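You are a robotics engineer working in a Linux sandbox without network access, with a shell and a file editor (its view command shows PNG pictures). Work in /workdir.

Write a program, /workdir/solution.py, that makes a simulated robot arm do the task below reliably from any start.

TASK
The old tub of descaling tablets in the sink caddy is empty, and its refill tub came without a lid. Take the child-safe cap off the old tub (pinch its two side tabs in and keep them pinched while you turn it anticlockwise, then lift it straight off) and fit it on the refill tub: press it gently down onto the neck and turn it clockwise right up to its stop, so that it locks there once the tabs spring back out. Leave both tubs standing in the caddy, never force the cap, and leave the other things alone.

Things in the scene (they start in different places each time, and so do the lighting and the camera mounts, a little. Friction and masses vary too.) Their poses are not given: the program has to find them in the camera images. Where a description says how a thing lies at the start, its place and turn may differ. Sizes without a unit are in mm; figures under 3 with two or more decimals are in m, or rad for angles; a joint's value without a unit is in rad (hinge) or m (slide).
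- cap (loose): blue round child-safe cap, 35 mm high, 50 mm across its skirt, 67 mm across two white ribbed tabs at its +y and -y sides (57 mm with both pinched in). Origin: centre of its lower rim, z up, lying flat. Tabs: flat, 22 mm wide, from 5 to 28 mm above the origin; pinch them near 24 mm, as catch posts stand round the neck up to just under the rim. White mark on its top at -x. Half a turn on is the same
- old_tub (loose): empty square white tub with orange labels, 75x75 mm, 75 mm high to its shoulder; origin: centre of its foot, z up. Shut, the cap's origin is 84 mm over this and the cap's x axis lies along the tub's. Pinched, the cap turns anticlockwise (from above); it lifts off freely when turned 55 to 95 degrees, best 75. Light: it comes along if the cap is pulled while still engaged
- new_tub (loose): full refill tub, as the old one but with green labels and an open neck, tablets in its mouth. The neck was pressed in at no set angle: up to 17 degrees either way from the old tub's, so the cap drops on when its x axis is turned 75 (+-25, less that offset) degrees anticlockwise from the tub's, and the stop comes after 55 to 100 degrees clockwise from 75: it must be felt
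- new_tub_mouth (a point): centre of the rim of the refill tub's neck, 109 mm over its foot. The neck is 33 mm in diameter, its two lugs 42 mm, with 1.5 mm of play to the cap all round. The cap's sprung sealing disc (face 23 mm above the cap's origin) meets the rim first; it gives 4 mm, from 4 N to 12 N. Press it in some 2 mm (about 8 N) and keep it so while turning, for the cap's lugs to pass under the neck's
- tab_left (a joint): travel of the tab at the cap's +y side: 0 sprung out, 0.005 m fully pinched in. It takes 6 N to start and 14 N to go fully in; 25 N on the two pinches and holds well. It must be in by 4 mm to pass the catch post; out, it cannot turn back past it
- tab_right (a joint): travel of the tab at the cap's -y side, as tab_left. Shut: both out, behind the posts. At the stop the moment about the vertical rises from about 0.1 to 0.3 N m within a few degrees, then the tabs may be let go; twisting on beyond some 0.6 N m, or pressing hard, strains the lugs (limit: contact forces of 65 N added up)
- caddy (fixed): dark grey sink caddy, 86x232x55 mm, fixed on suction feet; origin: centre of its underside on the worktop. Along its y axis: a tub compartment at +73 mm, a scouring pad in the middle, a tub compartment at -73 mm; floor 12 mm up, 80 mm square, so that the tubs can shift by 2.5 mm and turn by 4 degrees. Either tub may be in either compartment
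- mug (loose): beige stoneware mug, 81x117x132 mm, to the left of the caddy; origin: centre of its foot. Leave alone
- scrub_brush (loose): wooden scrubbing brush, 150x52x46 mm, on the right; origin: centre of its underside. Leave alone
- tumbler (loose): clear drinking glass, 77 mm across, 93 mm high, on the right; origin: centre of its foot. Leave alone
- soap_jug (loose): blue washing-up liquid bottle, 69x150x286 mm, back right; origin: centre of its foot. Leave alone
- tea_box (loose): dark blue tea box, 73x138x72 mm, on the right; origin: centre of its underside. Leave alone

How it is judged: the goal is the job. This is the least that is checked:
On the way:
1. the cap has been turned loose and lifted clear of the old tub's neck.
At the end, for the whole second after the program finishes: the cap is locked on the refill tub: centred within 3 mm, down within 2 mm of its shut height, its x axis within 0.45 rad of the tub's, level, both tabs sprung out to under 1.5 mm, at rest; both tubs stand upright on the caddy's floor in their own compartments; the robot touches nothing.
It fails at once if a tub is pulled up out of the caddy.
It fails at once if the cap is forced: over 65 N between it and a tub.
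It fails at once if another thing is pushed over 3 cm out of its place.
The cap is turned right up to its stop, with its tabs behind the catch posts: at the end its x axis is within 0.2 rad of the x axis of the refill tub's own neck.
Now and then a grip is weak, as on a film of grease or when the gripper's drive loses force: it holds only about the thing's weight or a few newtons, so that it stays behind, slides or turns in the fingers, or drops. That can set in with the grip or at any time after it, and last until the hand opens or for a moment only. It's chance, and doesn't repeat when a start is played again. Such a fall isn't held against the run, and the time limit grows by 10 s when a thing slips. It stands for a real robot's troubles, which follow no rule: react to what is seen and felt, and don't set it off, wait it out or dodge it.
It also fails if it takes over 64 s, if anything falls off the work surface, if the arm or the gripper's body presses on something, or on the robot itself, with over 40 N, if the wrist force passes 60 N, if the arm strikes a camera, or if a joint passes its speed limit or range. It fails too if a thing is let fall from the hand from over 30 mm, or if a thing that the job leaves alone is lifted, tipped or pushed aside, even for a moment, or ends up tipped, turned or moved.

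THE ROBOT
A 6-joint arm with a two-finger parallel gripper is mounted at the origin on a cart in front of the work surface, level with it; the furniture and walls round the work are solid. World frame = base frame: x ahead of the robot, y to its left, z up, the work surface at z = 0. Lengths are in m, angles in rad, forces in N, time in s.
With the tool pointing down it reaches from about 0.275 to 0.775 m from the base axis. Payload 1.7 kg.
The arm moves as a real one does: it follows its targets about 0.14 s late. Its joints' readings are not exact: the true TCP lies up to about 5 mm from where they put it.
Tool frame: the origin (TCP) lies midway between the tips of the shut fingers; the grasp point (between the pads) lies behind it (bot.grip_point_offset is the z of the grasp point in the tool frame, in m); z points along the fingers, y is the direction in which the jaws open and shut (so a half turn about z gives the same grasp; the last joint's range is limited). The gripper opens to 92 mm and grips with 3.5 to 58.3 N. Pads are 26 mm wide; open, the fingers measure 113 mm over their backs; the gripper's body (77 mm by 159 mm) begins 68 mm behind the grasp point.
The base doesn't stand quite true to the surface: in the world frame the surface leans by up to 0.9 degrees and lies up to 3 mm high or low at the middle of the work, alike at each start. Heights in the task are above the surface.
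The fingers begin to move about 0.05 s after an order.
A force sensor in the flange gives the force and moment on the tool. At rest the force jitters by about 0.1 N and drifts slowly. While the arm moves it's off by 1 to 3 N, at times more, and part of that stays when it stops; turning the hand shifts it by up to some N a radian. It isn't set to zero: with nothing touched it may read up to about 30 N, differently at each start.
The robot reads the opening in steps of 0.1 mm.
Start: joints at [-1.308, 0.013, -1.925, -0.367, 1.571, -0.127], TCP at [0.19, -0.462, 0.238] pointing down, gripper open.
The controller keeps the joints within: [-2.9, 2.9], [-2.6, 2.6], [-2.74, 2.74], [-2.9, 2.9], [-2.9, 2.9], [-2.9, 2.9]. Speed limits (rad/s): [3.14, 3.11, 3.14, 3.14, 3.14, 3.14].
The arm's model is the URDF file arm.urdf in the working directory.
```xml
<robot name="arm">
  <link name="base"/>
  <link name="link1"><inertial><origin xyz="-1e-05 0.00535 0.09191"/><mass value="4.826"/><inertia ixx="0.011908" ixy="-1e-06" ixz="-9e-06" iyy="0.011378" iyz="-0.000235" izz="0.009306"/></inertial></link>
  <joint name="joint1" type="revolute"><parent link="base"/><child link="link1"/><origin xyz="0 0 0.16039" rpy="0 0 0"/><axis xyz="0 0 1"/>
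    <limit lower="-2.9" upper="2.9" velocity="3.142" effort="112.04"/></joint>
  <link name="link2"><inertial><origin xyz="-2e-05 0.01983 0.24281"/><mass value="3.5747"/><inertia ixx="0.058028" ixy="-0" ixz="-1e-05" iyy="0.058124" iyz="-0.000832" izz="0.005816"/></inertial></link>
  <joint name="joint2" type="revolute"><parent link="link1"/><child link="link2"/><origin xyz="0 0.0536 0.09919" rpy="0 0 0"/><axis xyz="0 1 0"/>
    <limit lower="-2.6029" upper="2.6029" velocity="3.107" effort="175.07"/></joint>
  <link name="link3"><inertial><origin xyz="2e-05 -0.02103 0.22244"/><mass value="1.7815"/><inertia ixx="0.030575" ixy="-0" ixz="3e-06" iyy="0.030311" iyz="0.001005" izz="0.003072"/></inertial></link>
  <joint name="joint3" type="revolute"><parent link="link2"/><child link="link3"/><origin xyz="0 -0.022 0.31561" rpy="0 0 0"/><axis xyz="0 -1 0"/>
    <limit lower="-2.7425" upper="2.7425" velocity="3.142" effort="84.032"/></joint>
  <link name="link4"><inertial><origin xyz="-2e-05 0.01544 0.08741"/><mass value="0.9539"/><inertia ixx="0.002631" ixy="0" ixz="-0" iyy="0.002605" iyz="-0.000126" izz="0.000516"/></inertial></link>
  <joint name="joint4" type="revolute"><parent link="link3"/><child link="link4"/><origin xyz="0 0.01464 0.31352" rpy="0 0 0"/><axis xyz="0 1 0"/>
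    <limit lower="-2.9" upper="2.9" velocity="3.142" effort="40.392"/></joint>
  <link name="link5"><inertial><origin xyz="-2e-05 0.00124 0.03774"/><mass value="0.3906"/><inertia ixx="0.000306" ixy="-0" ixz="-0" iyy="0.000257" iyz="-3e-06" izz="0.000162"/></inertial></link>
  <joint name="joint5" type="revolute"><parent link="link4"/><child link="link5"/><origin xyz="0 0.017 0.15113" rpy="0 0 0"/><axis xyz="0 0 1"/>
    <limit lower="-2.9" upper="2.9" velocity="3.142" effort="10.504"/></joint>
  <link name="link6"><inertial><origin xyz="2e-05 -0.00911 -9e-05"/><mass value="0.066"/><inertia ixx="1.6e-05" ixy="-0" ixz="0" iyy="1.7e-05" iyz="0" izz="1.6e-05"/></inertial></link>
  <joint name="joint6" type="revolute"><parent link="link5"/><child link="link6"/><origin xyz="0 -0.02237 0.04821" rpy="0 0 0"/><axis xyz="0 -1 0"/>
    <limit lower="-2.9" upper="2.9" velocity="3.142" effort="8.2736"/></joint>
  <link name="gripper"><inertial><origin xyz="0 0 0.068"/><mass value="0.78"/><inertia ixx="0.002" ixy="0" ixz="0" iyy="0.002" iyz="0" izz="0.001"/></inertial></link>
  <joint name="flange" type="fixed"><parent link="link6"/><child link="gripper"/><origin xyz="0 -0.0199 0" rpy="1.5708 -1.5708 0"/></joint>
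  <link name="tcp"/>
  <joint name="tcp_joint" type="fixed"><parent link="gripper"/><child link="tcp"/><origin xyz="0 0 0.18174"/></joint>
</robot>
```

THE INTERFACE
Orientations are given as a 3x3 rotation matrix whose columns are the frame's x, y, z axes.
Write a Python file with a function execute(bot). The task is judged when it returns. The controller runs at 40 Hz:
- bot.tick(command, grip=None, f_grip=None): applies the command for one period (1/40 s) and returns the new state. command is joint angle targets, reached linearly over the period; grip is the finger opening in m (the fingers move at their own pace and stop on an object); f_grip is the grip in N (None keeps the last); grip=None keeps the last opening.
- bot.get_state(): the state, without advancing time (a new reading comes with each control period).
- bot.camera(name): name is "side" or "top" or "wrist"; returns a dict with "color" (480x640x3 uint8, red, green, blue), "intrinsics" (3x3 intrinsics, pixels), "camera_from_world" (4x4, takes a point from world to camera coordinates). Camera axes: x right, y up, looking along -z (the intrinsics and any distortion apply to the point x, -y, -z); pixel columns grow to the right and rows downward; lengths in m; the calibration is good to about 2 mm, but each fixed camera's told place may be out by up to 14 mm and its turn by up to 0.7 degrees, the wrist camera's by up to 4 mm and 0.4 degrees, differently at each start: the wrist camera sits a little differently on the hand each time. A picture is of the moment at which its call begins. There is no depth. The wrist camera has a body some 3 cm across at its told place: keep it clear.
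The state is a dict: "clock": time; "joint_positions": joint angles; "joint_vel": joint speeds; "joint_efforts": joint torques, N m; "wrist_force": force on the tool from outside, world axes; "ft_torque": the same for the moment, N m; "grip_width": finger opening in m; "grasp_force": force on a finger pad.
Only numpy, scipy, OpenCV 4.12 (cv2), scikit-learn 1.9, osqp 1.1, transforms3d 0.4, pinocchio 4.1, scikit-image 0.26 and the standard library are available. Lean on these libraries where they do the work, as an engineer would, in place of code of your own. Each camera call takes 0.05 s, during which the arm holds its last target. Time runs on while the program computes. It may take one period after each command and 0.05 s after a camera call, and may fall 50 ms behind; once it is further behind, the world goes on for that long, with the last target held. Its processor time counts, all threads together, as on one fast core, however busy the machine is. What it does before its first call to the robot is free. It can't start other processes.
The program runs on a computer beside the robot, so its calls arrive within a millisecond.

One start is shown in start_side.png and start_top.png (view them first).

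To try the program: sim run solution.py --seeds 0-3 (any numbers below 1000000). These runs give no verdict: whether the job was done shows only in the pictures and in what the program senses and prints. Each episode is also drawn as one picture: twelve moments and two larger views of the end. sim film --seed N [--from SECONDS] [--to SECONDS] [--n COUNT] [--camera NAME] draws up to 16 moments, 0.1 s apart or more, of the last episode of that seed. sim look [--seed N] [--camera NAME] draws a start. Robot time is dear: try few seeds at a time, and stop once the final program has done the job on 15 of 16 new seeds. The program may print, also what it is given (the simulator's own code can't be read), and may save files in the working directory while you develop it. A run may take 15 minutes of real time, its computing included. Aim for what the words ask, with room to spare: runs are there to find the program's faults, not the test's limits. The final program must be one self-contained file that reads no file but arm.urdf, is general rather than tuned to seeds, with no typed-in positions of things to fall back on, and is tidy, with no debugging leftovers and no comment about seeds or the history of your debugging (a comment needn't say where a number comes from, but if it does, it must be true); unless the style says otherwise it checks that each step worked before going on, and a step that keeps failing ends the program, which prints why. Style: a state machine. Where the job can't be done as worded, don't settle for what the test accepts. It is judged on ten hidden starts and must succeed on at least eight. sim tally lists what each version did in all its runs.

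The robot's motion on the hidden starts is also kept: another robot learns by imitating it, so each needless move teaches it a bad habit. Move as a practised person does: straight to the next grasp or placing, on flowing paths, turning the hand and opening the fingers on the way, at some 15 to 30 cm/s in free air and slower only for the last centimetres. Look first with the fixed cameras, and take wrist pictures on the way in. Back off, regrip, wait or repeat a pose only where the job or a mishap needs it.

View /workdir/start_side.png

View /workdir/start_top.png

```bash
cd /workdir; ls -la; cat arm.urdf | head -50; sim --help; nproc; python --version
```

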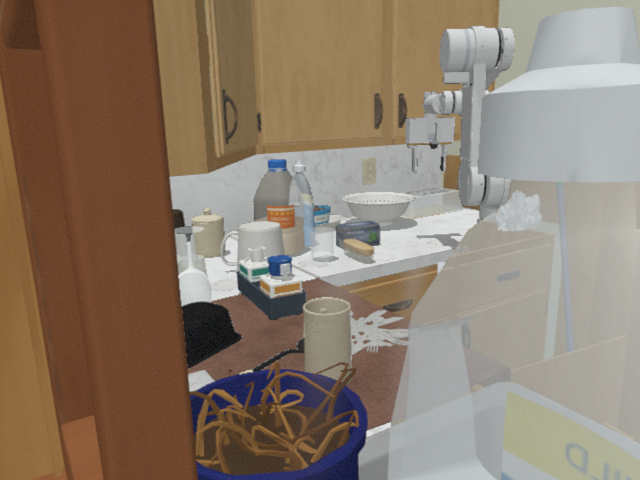

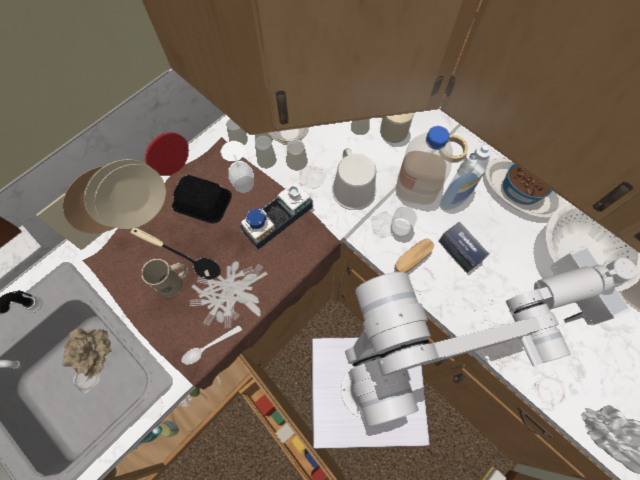

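```text
total 888
drwxr-xr-x  3 agent agent   4096 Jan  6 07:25 .
drwxr-xr-x 23 root  root    4096 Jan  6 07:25 ..
-rw-r--r--  1 agent agent   3044 Jan  1  1970 arm.urdf
drwxr-xr-x  2 agent agent   4096 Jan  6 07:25 pics
-rw-r--r--  1 agent agent 467123 Jan  1  1970 start_side.png
-rw-r--r--  1 agent agent 420699 Jan  1  1970 start_top.png
<robot name="arm">
  <link name="base"/>
  <link name="link1"><inertial><origin xyz="-1e-05 0.00535 0.09191"/><mass value="4.826"/><inertia ixx="0.011908" ixy="-1e-06" ixz="-9e-06" iyy="0.011378" iyz="-0.000235" izz="0.009306"/></inertial></link>
  <joint name="joint1" type="revolute"><parent link="base"/><child link="link1"/><origin xyz="0 0 0.16039" rpy="0 0 0"/><axis xyz="0 0 1"/>
    <limit lower="-2.9" upper="2.9" velocity="3.142" effort="112.04"/></joint>
  <link name="link2"><inertial><origin xyz="-2e-05 0.01983 0.24281"/><mass value="3.5747"/><inertia ixx="0.058028" ixy="-0" ixz="-1e-05" iyy="0.058124" iyz="-0.000832" izz="0.005816"/></inertial></link>
  <joint name="joint2" type="revolute"><parent link="link1"/><child link="link2"/><origin xyz="0 0.0536 0.09919" rpy="0 0 0"/><axis xyz="0 1 0"/>
    <limit lower="-2.6029" upper="2.6029" velocity="3.107" effort="175.07"/></joint>
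  <link name="link3"><inertial><origin xyz="2e-05 -0.02103 0.22244"/><mass value="1.7815"/><inertia ixx="0.030575" ixy="-0" ixz="3e-06" iyy="0.030311" iyz="0.001005" izz="0.003072"/></inertial></link>
  <joint name="joint3" type="revolute"><parent link="link2"/><child link="link3"/><origin xyz="0 -0.022 0.31561" rpy="0 0 0"/><axis xyz="0 -1 0"/>
    <limit lower="-2.7425" upper="2.7425" velocity="3.142" effort="84.032"/></joint>
  <link name="link4"><inertial><origin xyz="-2e-05 0.01544 0.08741"/><mass value="0.9539"/><inertia ixx="0.002631" ixy="0" ixz="-0" iyy="0.002605" iyz="-0.000126" izz="0.000516"/></inertial></link>
  <joint name="joint4" type="revolute"><parent link="link3"/><child link="link4"/><origin xyz="0 0.01464 0.31352" rpy="0 0 0"/><axis xyz="0 1 0"/>
    <limit lower="-2.9" upper="2.9" velocity="3.142" effort="40.392"/></joint>
  <link name="link5"><inertial><origin xyz="-2e-05 0.00124 0.03774"/><mass value="0.3906"/><inertia ixx="0.000306" ixy="-0" ixz="-0" iyy="0.000257" iyz="-3e-06" izz="0.000162"/></inertial></link>
  <joint name="joint5" type="revolute"><parent link="link4"/><child link="link5"/><origin xyz="0 0.017 0.15113" rpy="0 0 0"/><axis xyz="0 0 1"/>
    <limit lower="-2.9" upper="2.9" velocity="3.142" effort="10.504"/></joint>
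  <link name="link6"><inertial><origin xyz="2e-05 -0.00911 -9e-05"/><mass value="0.066"/><inertia ixx="1.6e-05" ixy="-0" ixz="0" iyy="1.7e-05" iyz="0" izz="1.6e-05"/></inertial></link>
  <joint name="joint6" type="revolute"><parent link="link5"/><child link="link6"/><origin xyz="0 -0.02237 0.04821" rpy="0 0 0"/><axis xyz="0 -1 0"/>
    <limit lower="-2.9" upper="2.9" velocity="3.142" effort="8.2736"/></joint>
  <link name="gripper"><inertial><origin xyz="0 0 0.068"/><mass value="0.78"/><inertia ixx="0.002" ixy="0" ixz="0" iyy="0.002" iyz="0" izz="0.001"/></inertial></link>
  <joint name="flange" type="fixed"><parent link="link6"/><child link="gripper"/><origin xyz="0 -0.0199 0" rpy="1.5708 -1.5708 0"/></joint>
  <link name="tcp"/>
  <joint name="tcp_joint" type="fixed"><parent link="gripper"/><child link="tcp"/><origin xyz="0 0 0.18174"/></joint>
</robot>usage: sim [-h] {run,look,film,tally} ...

positional arguments:
  {run,look,film,tally}

options:
  -h, --help            show this help message and exit
4
Python 3.13.15
```

```bash
cd /workdir; sim run --help; sim look --help; sim film --help; sim tally --help; ls pics; sim tally
```

```bash
cd /workdir; for s in 1 2 3; do sim look --seed $s; done; sim look --seed 1 --camera wrist; ls pics
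```

```text
usage: sim run [-h] [--seeds SEEDS] [--film] program

positional arguments:
  program

options:
  -h, --help     show this help message and exit
  --seeds SEEDS
  --film
usage: sim look [-h] [--seed SEED] [--camera CAMERA]

options:
  -h, --help       show this help message and exit
  --seed SEED
  --camera CAMERA
usage: sim film [-h] [--seed SEED] [--from START] [--to STOP] [--n N]
                [--camera CAMERA]

options:
  -h, --help       show this help message and exit
  --seed SEED
  --from START
  --to STOP
  --n N
  --camera CAMERA
usage: sim tally [-h] [program]

positional arguments:
  program

options:
  -h, --help  show this help message and exit
no runs yet
```

```text
picture: /workdir/pics/look_1.png
picture: /workdir/pics/look_2.png
picture: /workdir/pics/look_3.png
picture: /workdir/pics/look_4.png
look_1.png
look_2.png
look_3.png
look_4.png
```

View /workdir/pics/look_1.png

View /workdir/pics/look_2.png

View /workdir/pics/look_4.png

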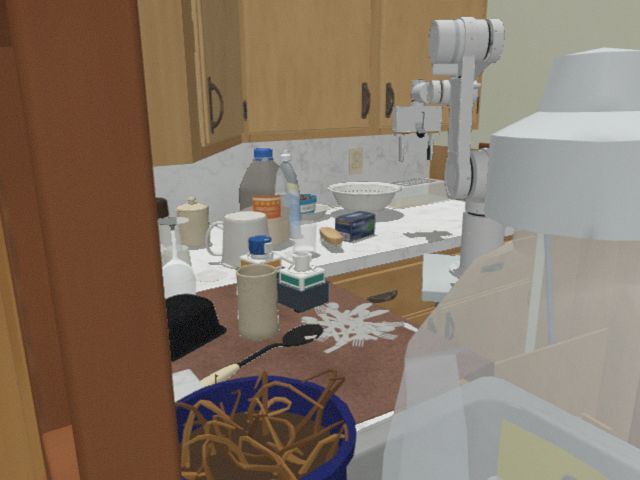

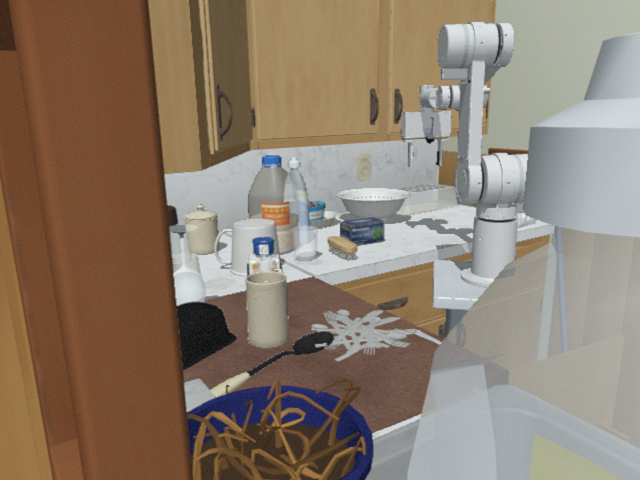

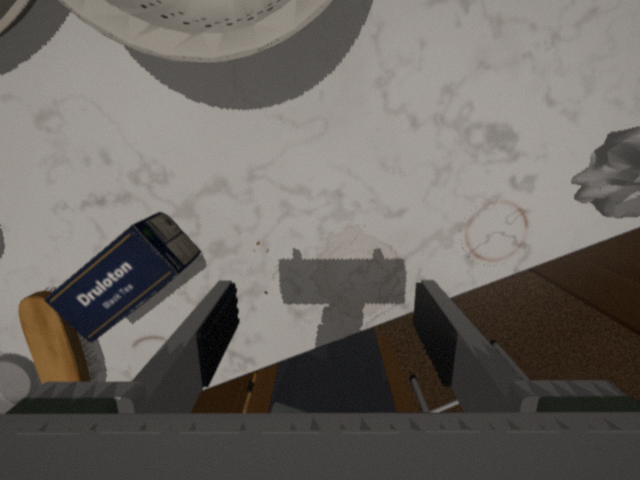

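```bash
cd /workdir; mkdir -p dev; for s in $(seq 0 23); do p=$(sim look --seed $s --camera top | awk '{print $2}'); cp $p dev/top_$s.png; done
python -c "
import cv2,numpy as np
ims=[cv2.resize(cv2.imread(f'dev/top_{s}.png')[120:330,130:410],None,fx=1.5,fy=1.5,interpolation=cv2.INTER_CUBIC) for s in range(16)]
cv2.imwrite('dev/m.png',np.vstack([np.hstack(ims[i*4:i*4+4]) for i in range(4)]))"
cat > dev/probe0.py <<'E'
import numpy as np, pickle
def execute(bot):
    np.set_printoptions(precision=4,suppress=True)
    print(bot.get_state(), bot.grip_point_offset, [a for a in dir(bot) if a[0]!='_'])
    d={}
    for n in ('top','side','wrist'):
        c=bot.camera(n); d[n]=c
        print(n,{k:v for k,v in c.items() if k!='color'}); print(np.linalg.inv(c['camera_from_world']))
    d['s']=bot.get_state()
    pickle.dump(d,open('dev/p0.pkl','wb'))
E
sim run dev/probe0.py --seeds 0
```

View /workdir/dev/m.png

```text
seed 0: ran (1.45 s)
  peaks (forces smoothed over 0.04 s; joint_speed as a share of its limit): {'wrist_N': 0.02, 'joint_speed': 0.0}
  printed:
    {'clock': 0.0, 'joint_positions': array([-1.3078,  0.0133, -1.926 , -0.3672,  1.5708, -0.1268]), 'joint_vel': array([ 0.0013, -0.0009, -0.0026, -0.001 , -0.0017, -0.    ]), 'joint_efforts': array([ -0.1029, -17.2176,  13.1211,  -3.1831,  -0.0075,   0.0042]), 'wrist_force': array([  4.3394,   8.2257, -13.7707]), 'ft_torque': array([ 0.2667, -0.0142,  0.0765]), 'grasp_force': 0.0, 'grip_width': 0.091949} -0.0115 ['IKError', 'camera', 'get_state', 'grip_point_offset', 'tick']
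    top {'intrinsics': array([[435.3638,   0.    , 323.2737],
           [  0.    , 435.3638, 242.4662],
           [  0.    ,   0.    ,   1.    ]]), 'camera_from_world': array([[-0.0221, -0.9998, -0.0008,  0.1395],
           [ 0.9172, -0.0206,  0.398 , -0.4502],
           [-0.3979,  0.0081,  0.9174, -1.2293],
           [ 0.    ,  0.    ,  0.    ,  1.    ]])}
    [[-0.0221  0.9172 -0.3979 -0.0732]
     [-0.9998 -0.0206  0.0081  0.1401]
     [-0.0008  0.398   0.9174  1.307 ]
     [ 0.      0.      0.      1.    ]]
    side {'intrinsics': array([[519.9864,   0.    , 315.1926],
           [  0.    , 519.9864, 243.6466],
           [  0.    ,   0.    ,   1.    ]]), 'camera_from_world': array([[-0.9752, -0.2205, -0.0176,  0.4433],
           [ 0.0388, -0.2487,  0.9678, -0.0752],
           [-0.2178,  0.9431,  0.2511, -1.3635],
           [ 0.    ,  0.    ,  0.    ,  1.    ]])}
    [[-0.9752  0.0388 -0.2178  0.1383]
     [-0.2205 -0.2487  0.9431  1.365 ]
     [-0.0176  0.9678  0.2511  0.423 ]
     [ 0.      0.      0.      1.    ]]
    wrist {'intrinsics': array([[336.0496,   0.    , 325.5412],
           [  0.    , 336.0496, 241.8889],
           [  0.    ,   0.    ,   1.    ]]), 'camera_from_world': array([[-0.925 , -0.3799,  0.0004,  0.0023],
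           [ 0.3648, -0.8887, -0.2777, -0.4433],
           [ 0.1058, -0.2567,  0.9607, -0.5428],
           [ 0.    ,  0.    ,  0.    ,  1.    ]])}
    [[-0.925   0.3648  0.1058  0.2213]
     [-0.3799 -0.8887 -0.2567 -0.5324]
     [ 0.0004 -0.2777  0.9607  0.3984]
     [ 0.      0.      0.      1.    ]]
1 run
```

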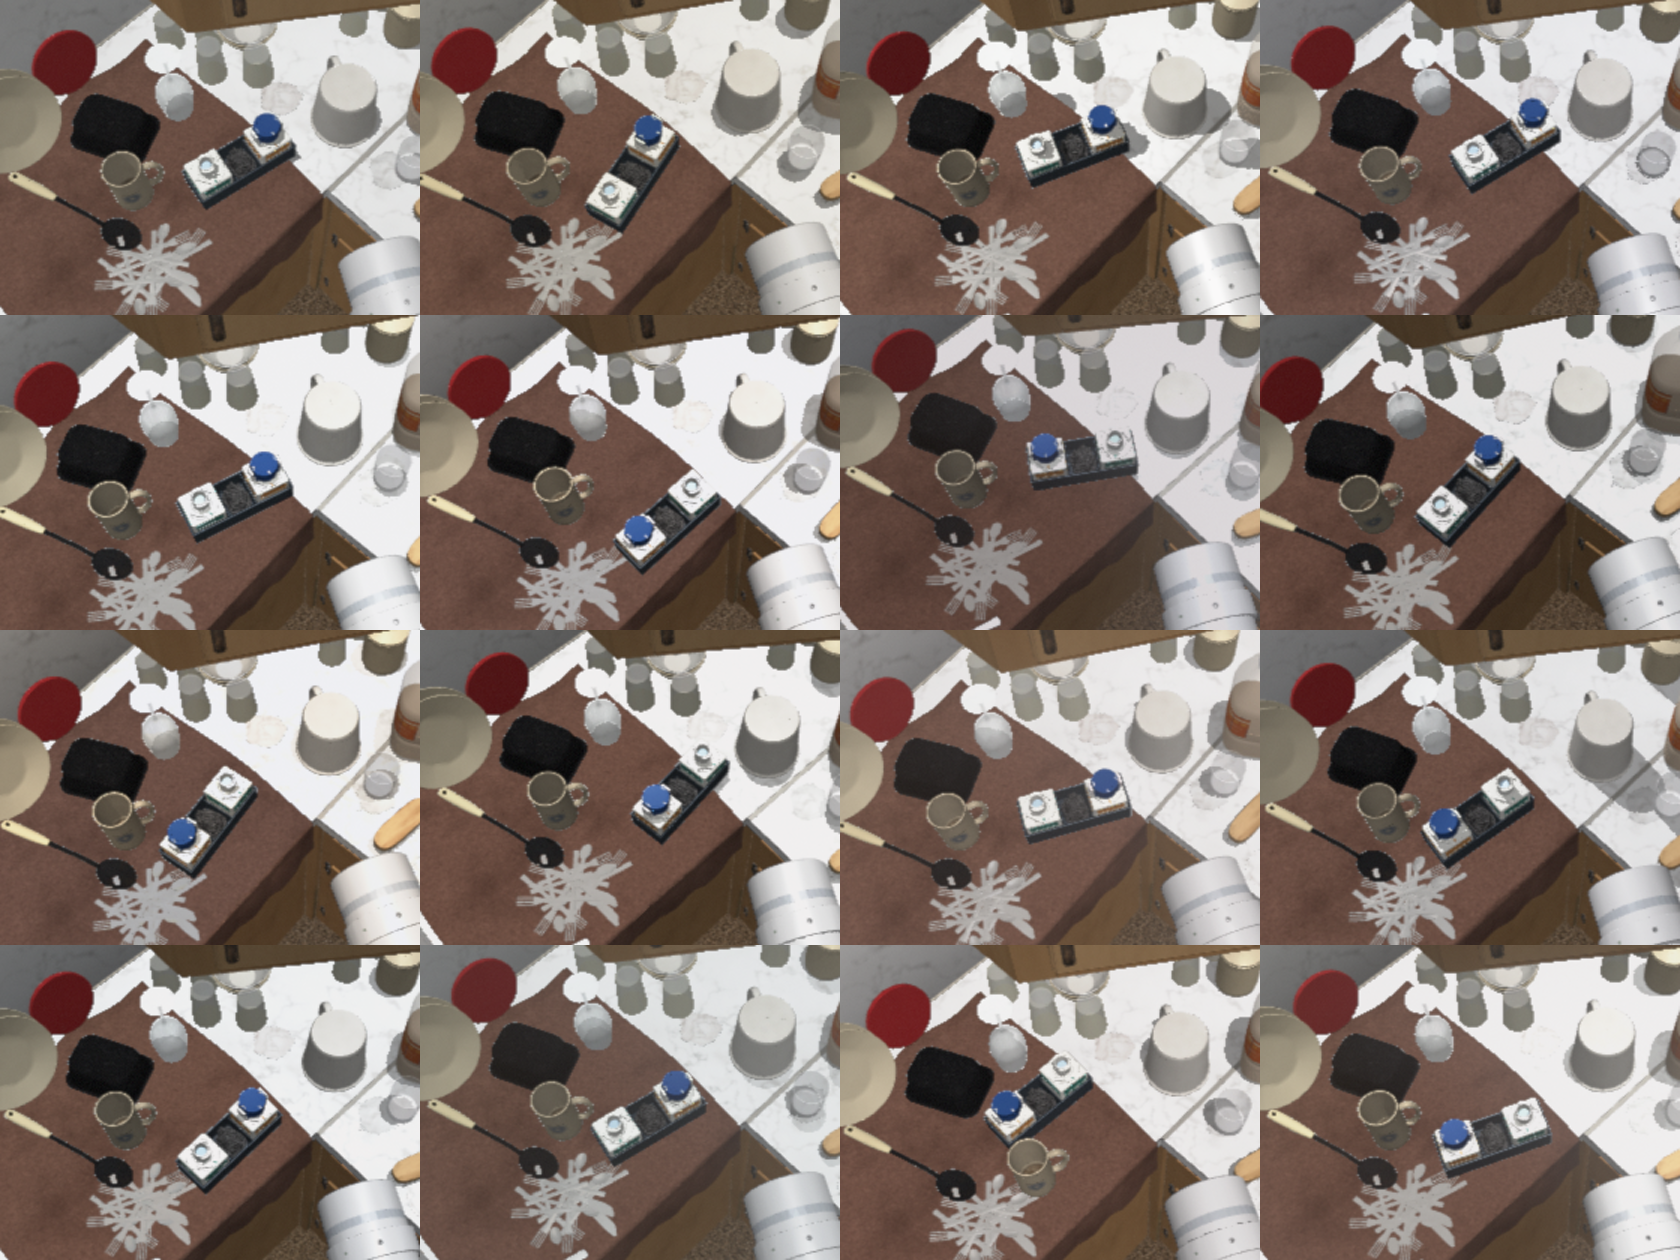

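```bash
cd /workdir; cat > dev/k.py <<'E'
import numpy as np, pinocchio as pin, pickle, cv2
np.set_printoptions(precision=4,suppress=True)
m=pin.buildModelFromUrdf('arm.urdf'); d=m.createData(); f=m.getFrameId('tcp')
def fk(q):
    pin.framesForwardKinematics(m,d,np.asarray(q,float)); return d.oMf[f].homogeneous.copy()
if __name__=='__main__':
    p=pickle.load(open('dev/p0.pkl','rb'))
    T=fk(p['s']['joint_positions']); print(T)
    print(np.linalg.inv(T)@np.linalg.inv(p['wrist']['camera_from_world']))
    c=p['top'];K=c['intrinsics'];W=np.linalg.inv(c['camera_from_world'])
    def bp(u,v,z):
        r=W[:3,:3]@np.array([(u-K[0,2])/K[0,0],-(v-K[1,2])/K[1,1],-1]);return W[:3,3]+r*(z-W[2,3])/r[2]
    print('cap',bp(130+267/1.5,120+127/1.5,.131),'new',bp(130+208/1.5,120+166/1.5,.121))
    print('jug',bp(440,138,.29),'soap',bp(485,150,.286))
    cv2.imwrite('dev/a.png',cv2.resize(p['top']['color'][170:280,230:340,::-1],None,fx=8,fy=8,interpolation=cv2.INTER_CUBIC))
E
python dev/k.py
```

View /workdir/dev/a.png

```text
[[ 0.38   -0.925  -0.0003  0.1899]
 [-0.925  -0.38    0.0013 -0.4622]
 [-0.0013 -0.0002 -1.      0.238 ]
 [ 0.      0.      0.      1.    ]]
[[-0.0002  0.961   0.2764  0.0766]
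 [ 1.      0.0003 -0.0005 -0.0023]
 [-0.0005  0.2764 -0.961  -0.1605]
 [ 0.      0.      0.      1.    ]]
cap [0.564  0.1737 0.131 ] new [0.4836 0.2929 0.121 ]
jug [ 0.684  -0.2076  0.29  ] soap [ 0.6431 -0.3302  0.286 ]
```

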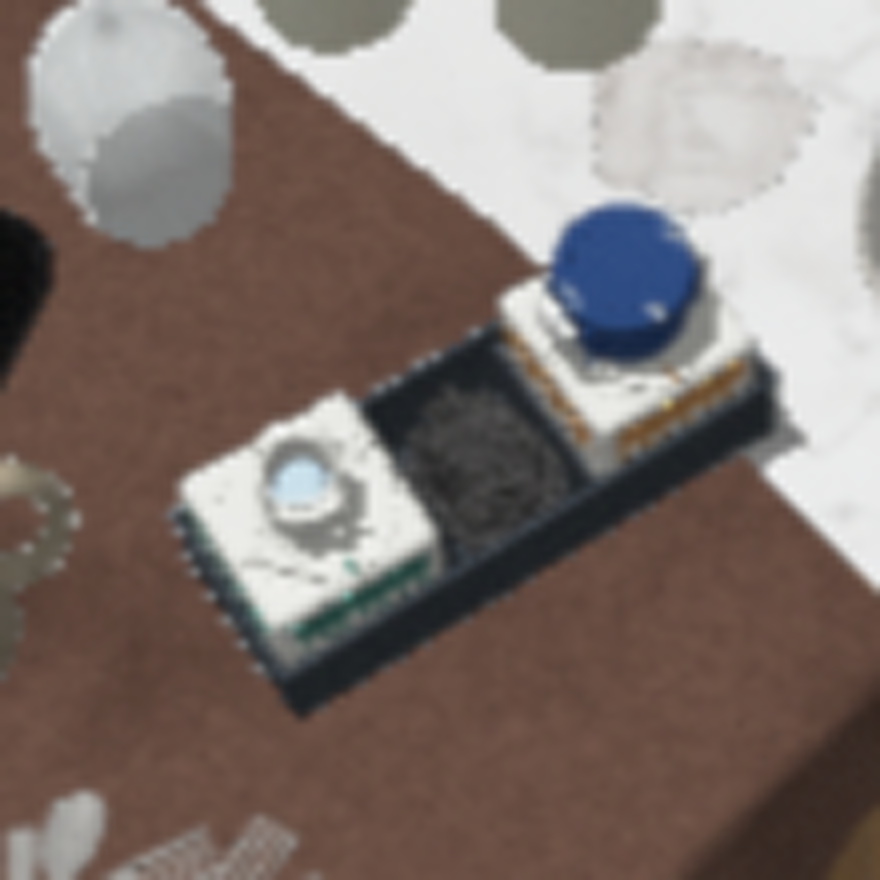

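```bash
cd /workdir; for s in $(seq 24 59); do p=$(sim look --seed $s --camera top | awk '{print $2}'); cp $p dev/top_$s.png; done
cat > dev/topdet.py <<'E'
import numpy as np, cv2
class View:
    def __init__(s, shot):
        s.rgb=shot['color']; s.K=np.asarray(shot['intrinsics']); s.cw=np.asarray(shot['camera_from_world']); s.wc=np.linalg.inv(s.cw)
    def project(s,P):
        c=P@s.cw[:3,:3].T+s.cw[:3,3]
        return np.stack([s.K[0,2]-s.K[0,0]*c[...,0]/c[...,2], s.K[1,2]+s.K[1,1]*c[...,1]/c[...,2]],-1)
    def on_plane(s,uv,z):
        uv=np.asarray(uv,float)
        r=np.stack([(uv[...,0]-s.K[0,2])/s.K[0,0],-(uv[...,1]-s.K[1,2])/s.K[1,1],-np.ones(uv.shape[:-1])],-1)@s.wc[:3,:3].T
        return s.wc[:3,3]+r*((z-s.wc[2,3])/r[...,2])[...,None]
def blue(rgb):
    h=cv2.cvtColor(rgb,cv2.COLOR_RGB2HSV)
    return cv2.inRange(h,(100,110,35),(122,255,255))
def find(v,dbg=False):
    n,lab,st,cen=cv2.connectedComponentsWithStats(blue(v.rgb))
    g=v.rgb.min(2).astype(np.float32)/255
    white=np.array([(.146+a,b,.087) for a in(-.03,0,.03) for b in(-.03,0,.03) if a or b]+[(a,b,.087) for a in(-.031,.031) for b in (-.031,.031)])
    dark=np.array([(.073+a,b,.055) for a in(-.018,0,.018) for b in(-.025,0,.025)])
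    th=np.radians(np.arange(0,360,2.));c,s=np.cos(th)[:,None],np.sin(th)[:,None]
    res=[]
    for i in range(1,n):
        if not 100<st[i,4]<700: continue
        p=v.on_plane(cen[i],.122)
        def smp(M):
            P=np.stack([p[0]+c*M[:,0]-s*M[:,1],p[1]+s*M[:,0]+c*M[:,1],0*c+M[:,2]],-1)
            uv=v.project(P).astype(np.float32)
            return cv2.remap(g,uv[...,0],uv[...,1],cv2.INTER_LINEAR)
        w=smp(white);d=smp(dark)
        sc=np.minimum(w[:,:8].mean(1),w[:,8:].mean(1)+.1)-2*d.mean(1)
        k=sc.argmax();res.append((sc[k],p,th[k],st[i,4]))
    res.sort(key=lambda r:-r[0]);return res
if __name__=='__main__':
    import pickle
    np.set_printoptions(precision=3,suppress=True)
    c=pickle.load(open('dev/p0.pkl','rb'))['top']
    for s in range(60):
        c['color']=cv2.imread(f'dev/top_{s}.png')[...,::-1].copy()
        print(s,[(round(float(r[0]),2),r[1][:2],round(np.degrees(r[2])),int(r[3])) for r in find(View(c))][:3])
E
python dev/topdet.py
```

```text
0 [(0.42, array([0.569, 0.175]), 120, 233), (-0.03, array([ 0.556, -0.317]), 332, 143), (-0.08, array([ 0.779, -0.271]), 336, 378)]
1 [(0.43, array([0.567, 0.254]), 150, 222), (0.02, array([ 0.608, -0.292]), 342, 134), (-0.01, array([ 0.836, -0.235]), 338, 377)]
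2 [(0.43, array([0.589, 0.185]), 110, 224), (-0.0, array([ 0.587, -0.297]), 316, 143), (-0.07, array([ 0.808, -0.241]), 336, 366)]
3 [(0.42, array([0.605, 0.163]), 122, 226), (0.0, array([ 0.571, -0.307]), 338, 141), (-0.08, array([ 0.793, -0.259]), 336, 367)]
4 [(0.43, array([0.515, 0.181]), 116, 242), (0.02, array([ 0.568, -0.289]), 340, 144), (-0.14, array([ 0.787, -0.23 ]), 338, 376)]
5 [(0.46, array([0.38, 0.27]), 314, 244), (0.05, array([ 0.565, -0.288]), 338, 135), (-0.15, array([ 0.576, -0.459]), 358, 186)]
6 [(0.29, array([0.564, 0.304]), 282, 194), (-0.35, array([ 0.794, -0.257]), 122, 298)]
7 [(0.44, array([0.555, 0.254]), 140, 240), (0.07, array([ 0.619, -0.273]), 344, 136), (-0.01, array([ 0.843, -0.208]), 340, 375)]
8 [(0.45, array([0.405, 0.343]), 324, 251), (0.02, array([ 0.585, -0.282]), 340, 131), (-0.15, array([ 0.603, -0.455]), 322, 181)]
9 [(0.36, array([0.478, 0.237]), 318, 227), (0.01, array([ 0.541, -0.314]), 334, 153), (-0.16, array([ 0.536, -0.485]), 316, 206)]
10 [(0.32, array([0.515, 0.18 ]), 106, 182), (-0.09, array([ 0.595, -0.266]), 342, 130), (-0.13, array([ 0.616, -0.438]), 322, 208)]
11 [(0.44, array([0.427, 0.339]), 306, 254), (-0.03, array([ 0.542, -0.307]), 330, 156), (-0.13, array([ 0.546, -0.481]), 320, 229)]
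12 [(0.43, array([0.503, 0.205]), 134, 221), (0.02, array([ 0.55 , -0.287]), 336, 142), (-0.15, array([ 0.552, -0.457]), 338, 207)]
13 [(0.35, array([0.546, 0.198]), 124, 200), (-0.09, array([ 0.813, -0.275]), 334, 361)]
14 [(0.41, array([0.499, 0.378]), 310, 252), (-0.03, array([ 0.564, -0.477]), 358, 224), (-0.12, array([ 0.557, -0.303]), 334, 156)]
15 [(0.32, array([0.439, 0.321]), 290, 222), (-0.42, array([ 0.786, -0.27 ]), 114, 296)]
16 [(0.44, array([0.523, 0.207]), 128, 234), (0.1, array([ 0.566, -0.304]), 338, 145), (-0.16, array([ 0.569, -0.477]), 318, 220)]
17 [(0.38, array([0.512, 0.305]), 306, 199), (-0.29, array([ 0.832, -0.259]), 326, 290)]
18 [(0.4, array([0.462, 0.33 ]), 314, 247), (-0.02, array([ 0.557, -0.309]), 338, 146), (-0.12, array([ 0.557, -0.479]), 318, 223)]
19 [(0.36, array([0.442, 0.355]), 296, 214), (-0.05, array([ 0.561, -0.288]), 338, 144), (-0.13, array([ 0.569, -0.46 ]), 340, 216)]
20 [(0.37, array([0.471, 0.334]), 306, 257), (-0.04, array([ 0.818, -0.217]), 340, 362)]
21 [(0.39, array([0.389, 0.308]), 308, 222), (0.03, array([ 0.544, -0.283]), 336, 136), (-0.15, array([ 0.547, -0.454]), 338, 206)]
22 [(0.44, array([0.491, 0.273]), 310, 238), (0.02, array([ 0.539, -0.301]), 336, 136), (-0.14, array([ 0.543, -0.471]), 336, 192)]
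23 [(0.4, array([0.57 , 0.291]), 120, 235), (-0.0, array([ 0.595, -0.444]), 318, 210), (-0.04, array([ 0.583, -0.274]), 334, 139)]
24 [(0.42, array([0.62 , 0.168]), 110, 235), (0.12, array([ 0.566, -0.319]), 336, 144), (-0.16, array([ 0.794, -0.277]), 334, 377)]
25 [(0.34, array([0.526, 0.178]), 134, 171), (-0.34, array([ 0.81 , -0.227]), 276, 301)]
26 [(0.43, array([0.388, 0.306]), 302, 252), (-0.06, array([ 0.552, -0.292]), 338, 109), (-0.23, array([ 0.776, -0.247]), 336, 355)]
27 [(0.44, array([0.584, 0.187]), 100, 230), (0.03, array([ 0.578, -0.278]), 340, 140), (-0.13, array([ 0.583, -0.449]), 320, 214)]
28 [(0.47, array([0.511, 0.258]), 130, 247), (0.05, array([ 0.584, -0.276]), 342, 162), (-0.1, array([ 0.805, -0.213]), 338, 368)]
29 [(0.41, array([0.464, 0.194]), 132, 235), (-0.06, array([ 0.539, -0.3  ]), 336, 137), (-0.12, array([ 0.545, -0.472]), 316, 210)]
30 [(0.41, array([0.425, 0.281]), 296, 238), (-0.04, array([ 0.566, -0.473]), 356, 226), (-0.05, array([ 0.563, -0.302]), 336, 147)]
31 [(0.51, array([0.597, 0.276]), 138, 220), (0.1, array([ 0.585, -0.281]), 340, 136), (-0.13, array([ 0.805, -0.226]), 130, 349)]
32 [(0.38, array([0.475, 0.375]), 322, 255), (0.04, array([ 0.58 , -0.284]), 340, 146), (-0.11, array([ 0.593, -0.457]), 358, 225)]
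33 [(0.41, array([0.457, 0.183]), 128, 247), (-0.07, array([ 0.514, -0.313]), 334, 160), (-0.13, array([ 0.512, -0.485]), 336, 226)]
34 [(0.34, array([0.395, 0.311]), 308, 220), (-0.29, array([ 0.831, -0.251]), 130, 280)]
35 [(0.3, array([0.42 , 0.324]), 326, 221), (-0.39, array([ 0.801, -0.249]), 128, 280)]
36 [(0.36, array([0.521, 0.175]), 138, 182), (-0.35, array([ 0.773, -0.27 ]), 130, 292)]
37 [(0.49, array([0.508, 0.224]), 114, 241), (0.02, array([ 0.556, -0.302]), 338, 138), (-0.13, array([ 0.562, -0.476]), 318, 206)]
38 [(0.37, array([0.524, 0.293]), 296, 209), (-0.38, array([ 0.758, -0.274]), 128, 319)]
39 [(0.37, array([0.445, 0.23 ]), 312, 244), (0.02, array([ 0.564, -0.315]), 338, 145), (-0.1, array([ 0.79 , -0.272]), 334, 371)]
40 [(0.43, array([0.457, 0.292]), 282, 237), (-0.28, array([ 0.745, -0.291]), 338, 359)]
41 [(0.26, array([0.411, 0.285]), 296, 216)]
42 [(0.32, array([0.603, 0.281]), 124, 173), (-0.33, array([ 0.757, -0.255]), 128, 281)]
43 [(0.4, array([0.549, 0.224]), 132, 233), (-0.03, array([ 0.592, -0.297]), 344, 126), (-0.09, array([ 0.811, -0.241]), 338, 361)]
44 [(0.43, array([0.578, 0.241]), 126, 232), (-0.05, array([ 0.56 , -0.312]), 336, 137), (-0.11, array([ 0.564, -0.486]), 318, 219)]
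45 [(0.39, array([0.479, 0.286]), 302, 247), (-0.04, array([ 0.555, -0.291]), 332, 146), (-0.12, array([ 0.565, -0.465]), 320, 224)]
46 [(0.43, array([0.54, 0.14]), 134, 226), (0.01, array([ 0.581, -0.313]), 334, 141), (-0.1, array([ 0.806, -0.263]), 336, 366)]
47 [(0.43, array([0.512, 0.176]), 132, 247), (0.05, array([ 0.57 , -0.323]), 338, 165), (-0.01, array([ 0.8  , -0.275]), 334, 379)]
48 [(0.41, array([0.385, 0.297]), 336, 235), (0.02, array([ 0.566, -0.292]), 338, 129), (-0.14, array([ 0.582, -0.466]), 318, 183)]
49 [(0.34, array([0.556, 0.22 ]), 124, 195), (-0.26, array([ 0.77 , -0.273]), 334, 345)]
50 [(0.31, array([0.507, 0.196]), 128, 235), (0.0, array([ 0.557, -0.303]), 314, 134), (-0.11, array([ 0.563, -0.475]), 318, 211)]
51 [(0.43, array([0.482, 0.269]), 300, 252), (0.05, array([ 0.592, -0.277]), 342, 138), (-0.08, array([ 0.817, -0.223]), 338, 359)]
52 [(0.41, array([0.52 , 0.155]), 118, 232), (-0.01, array([ 0.802, -0.233]), 338, 366), (-0.04, array([ 0.597, -0.462]), 320, 222)]
53 [(0.43, array([0.526, 0.353]), 312, 240), (0.03, array([ 0.526, -0.325]), 334, 158), (-0.13, array([ 0.514, -0.498]), 316, 231)]
54 [(0.32, array([0.411, 0.299]), 298, 212), (-0.38, array([ 0.795, -0.237]), 130, 253)]
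55 [(0.38, array([0.448, 0.394]), 328, 245), (0.08, array([ 0.605, -0.273]), 338, 142), (-0.07, array([ 0.626, -0.448]), 294, 227)]
56 [(0.43, array([0.559, 0.203]), 132, 225), (-0.07, array([ 0.586, -0.278]), 336, 133), (-0.1, array([ 0.802, -0.218]), 338, 364)]
57 [(0.45, array([0.549, 0.34 ]), 282, 240), (-0.04, array([ 0.522, -0.315]), 334, 160), (-0.1, array([ 0.52 , -0.486]), 338, 234)]
58 [(0.33, array([0.443, 0.353]), 278, 217), (-0.32, array([ 0.818, -0.217]), 122, 293)]
59 [(0.36, array([0.411, 0.342]), 312, 241), (-0.02, array([ 0.583, -0.272]), 340, 134), (-0.15, array([ 0.603, -0.445]), 322, 207)]
```

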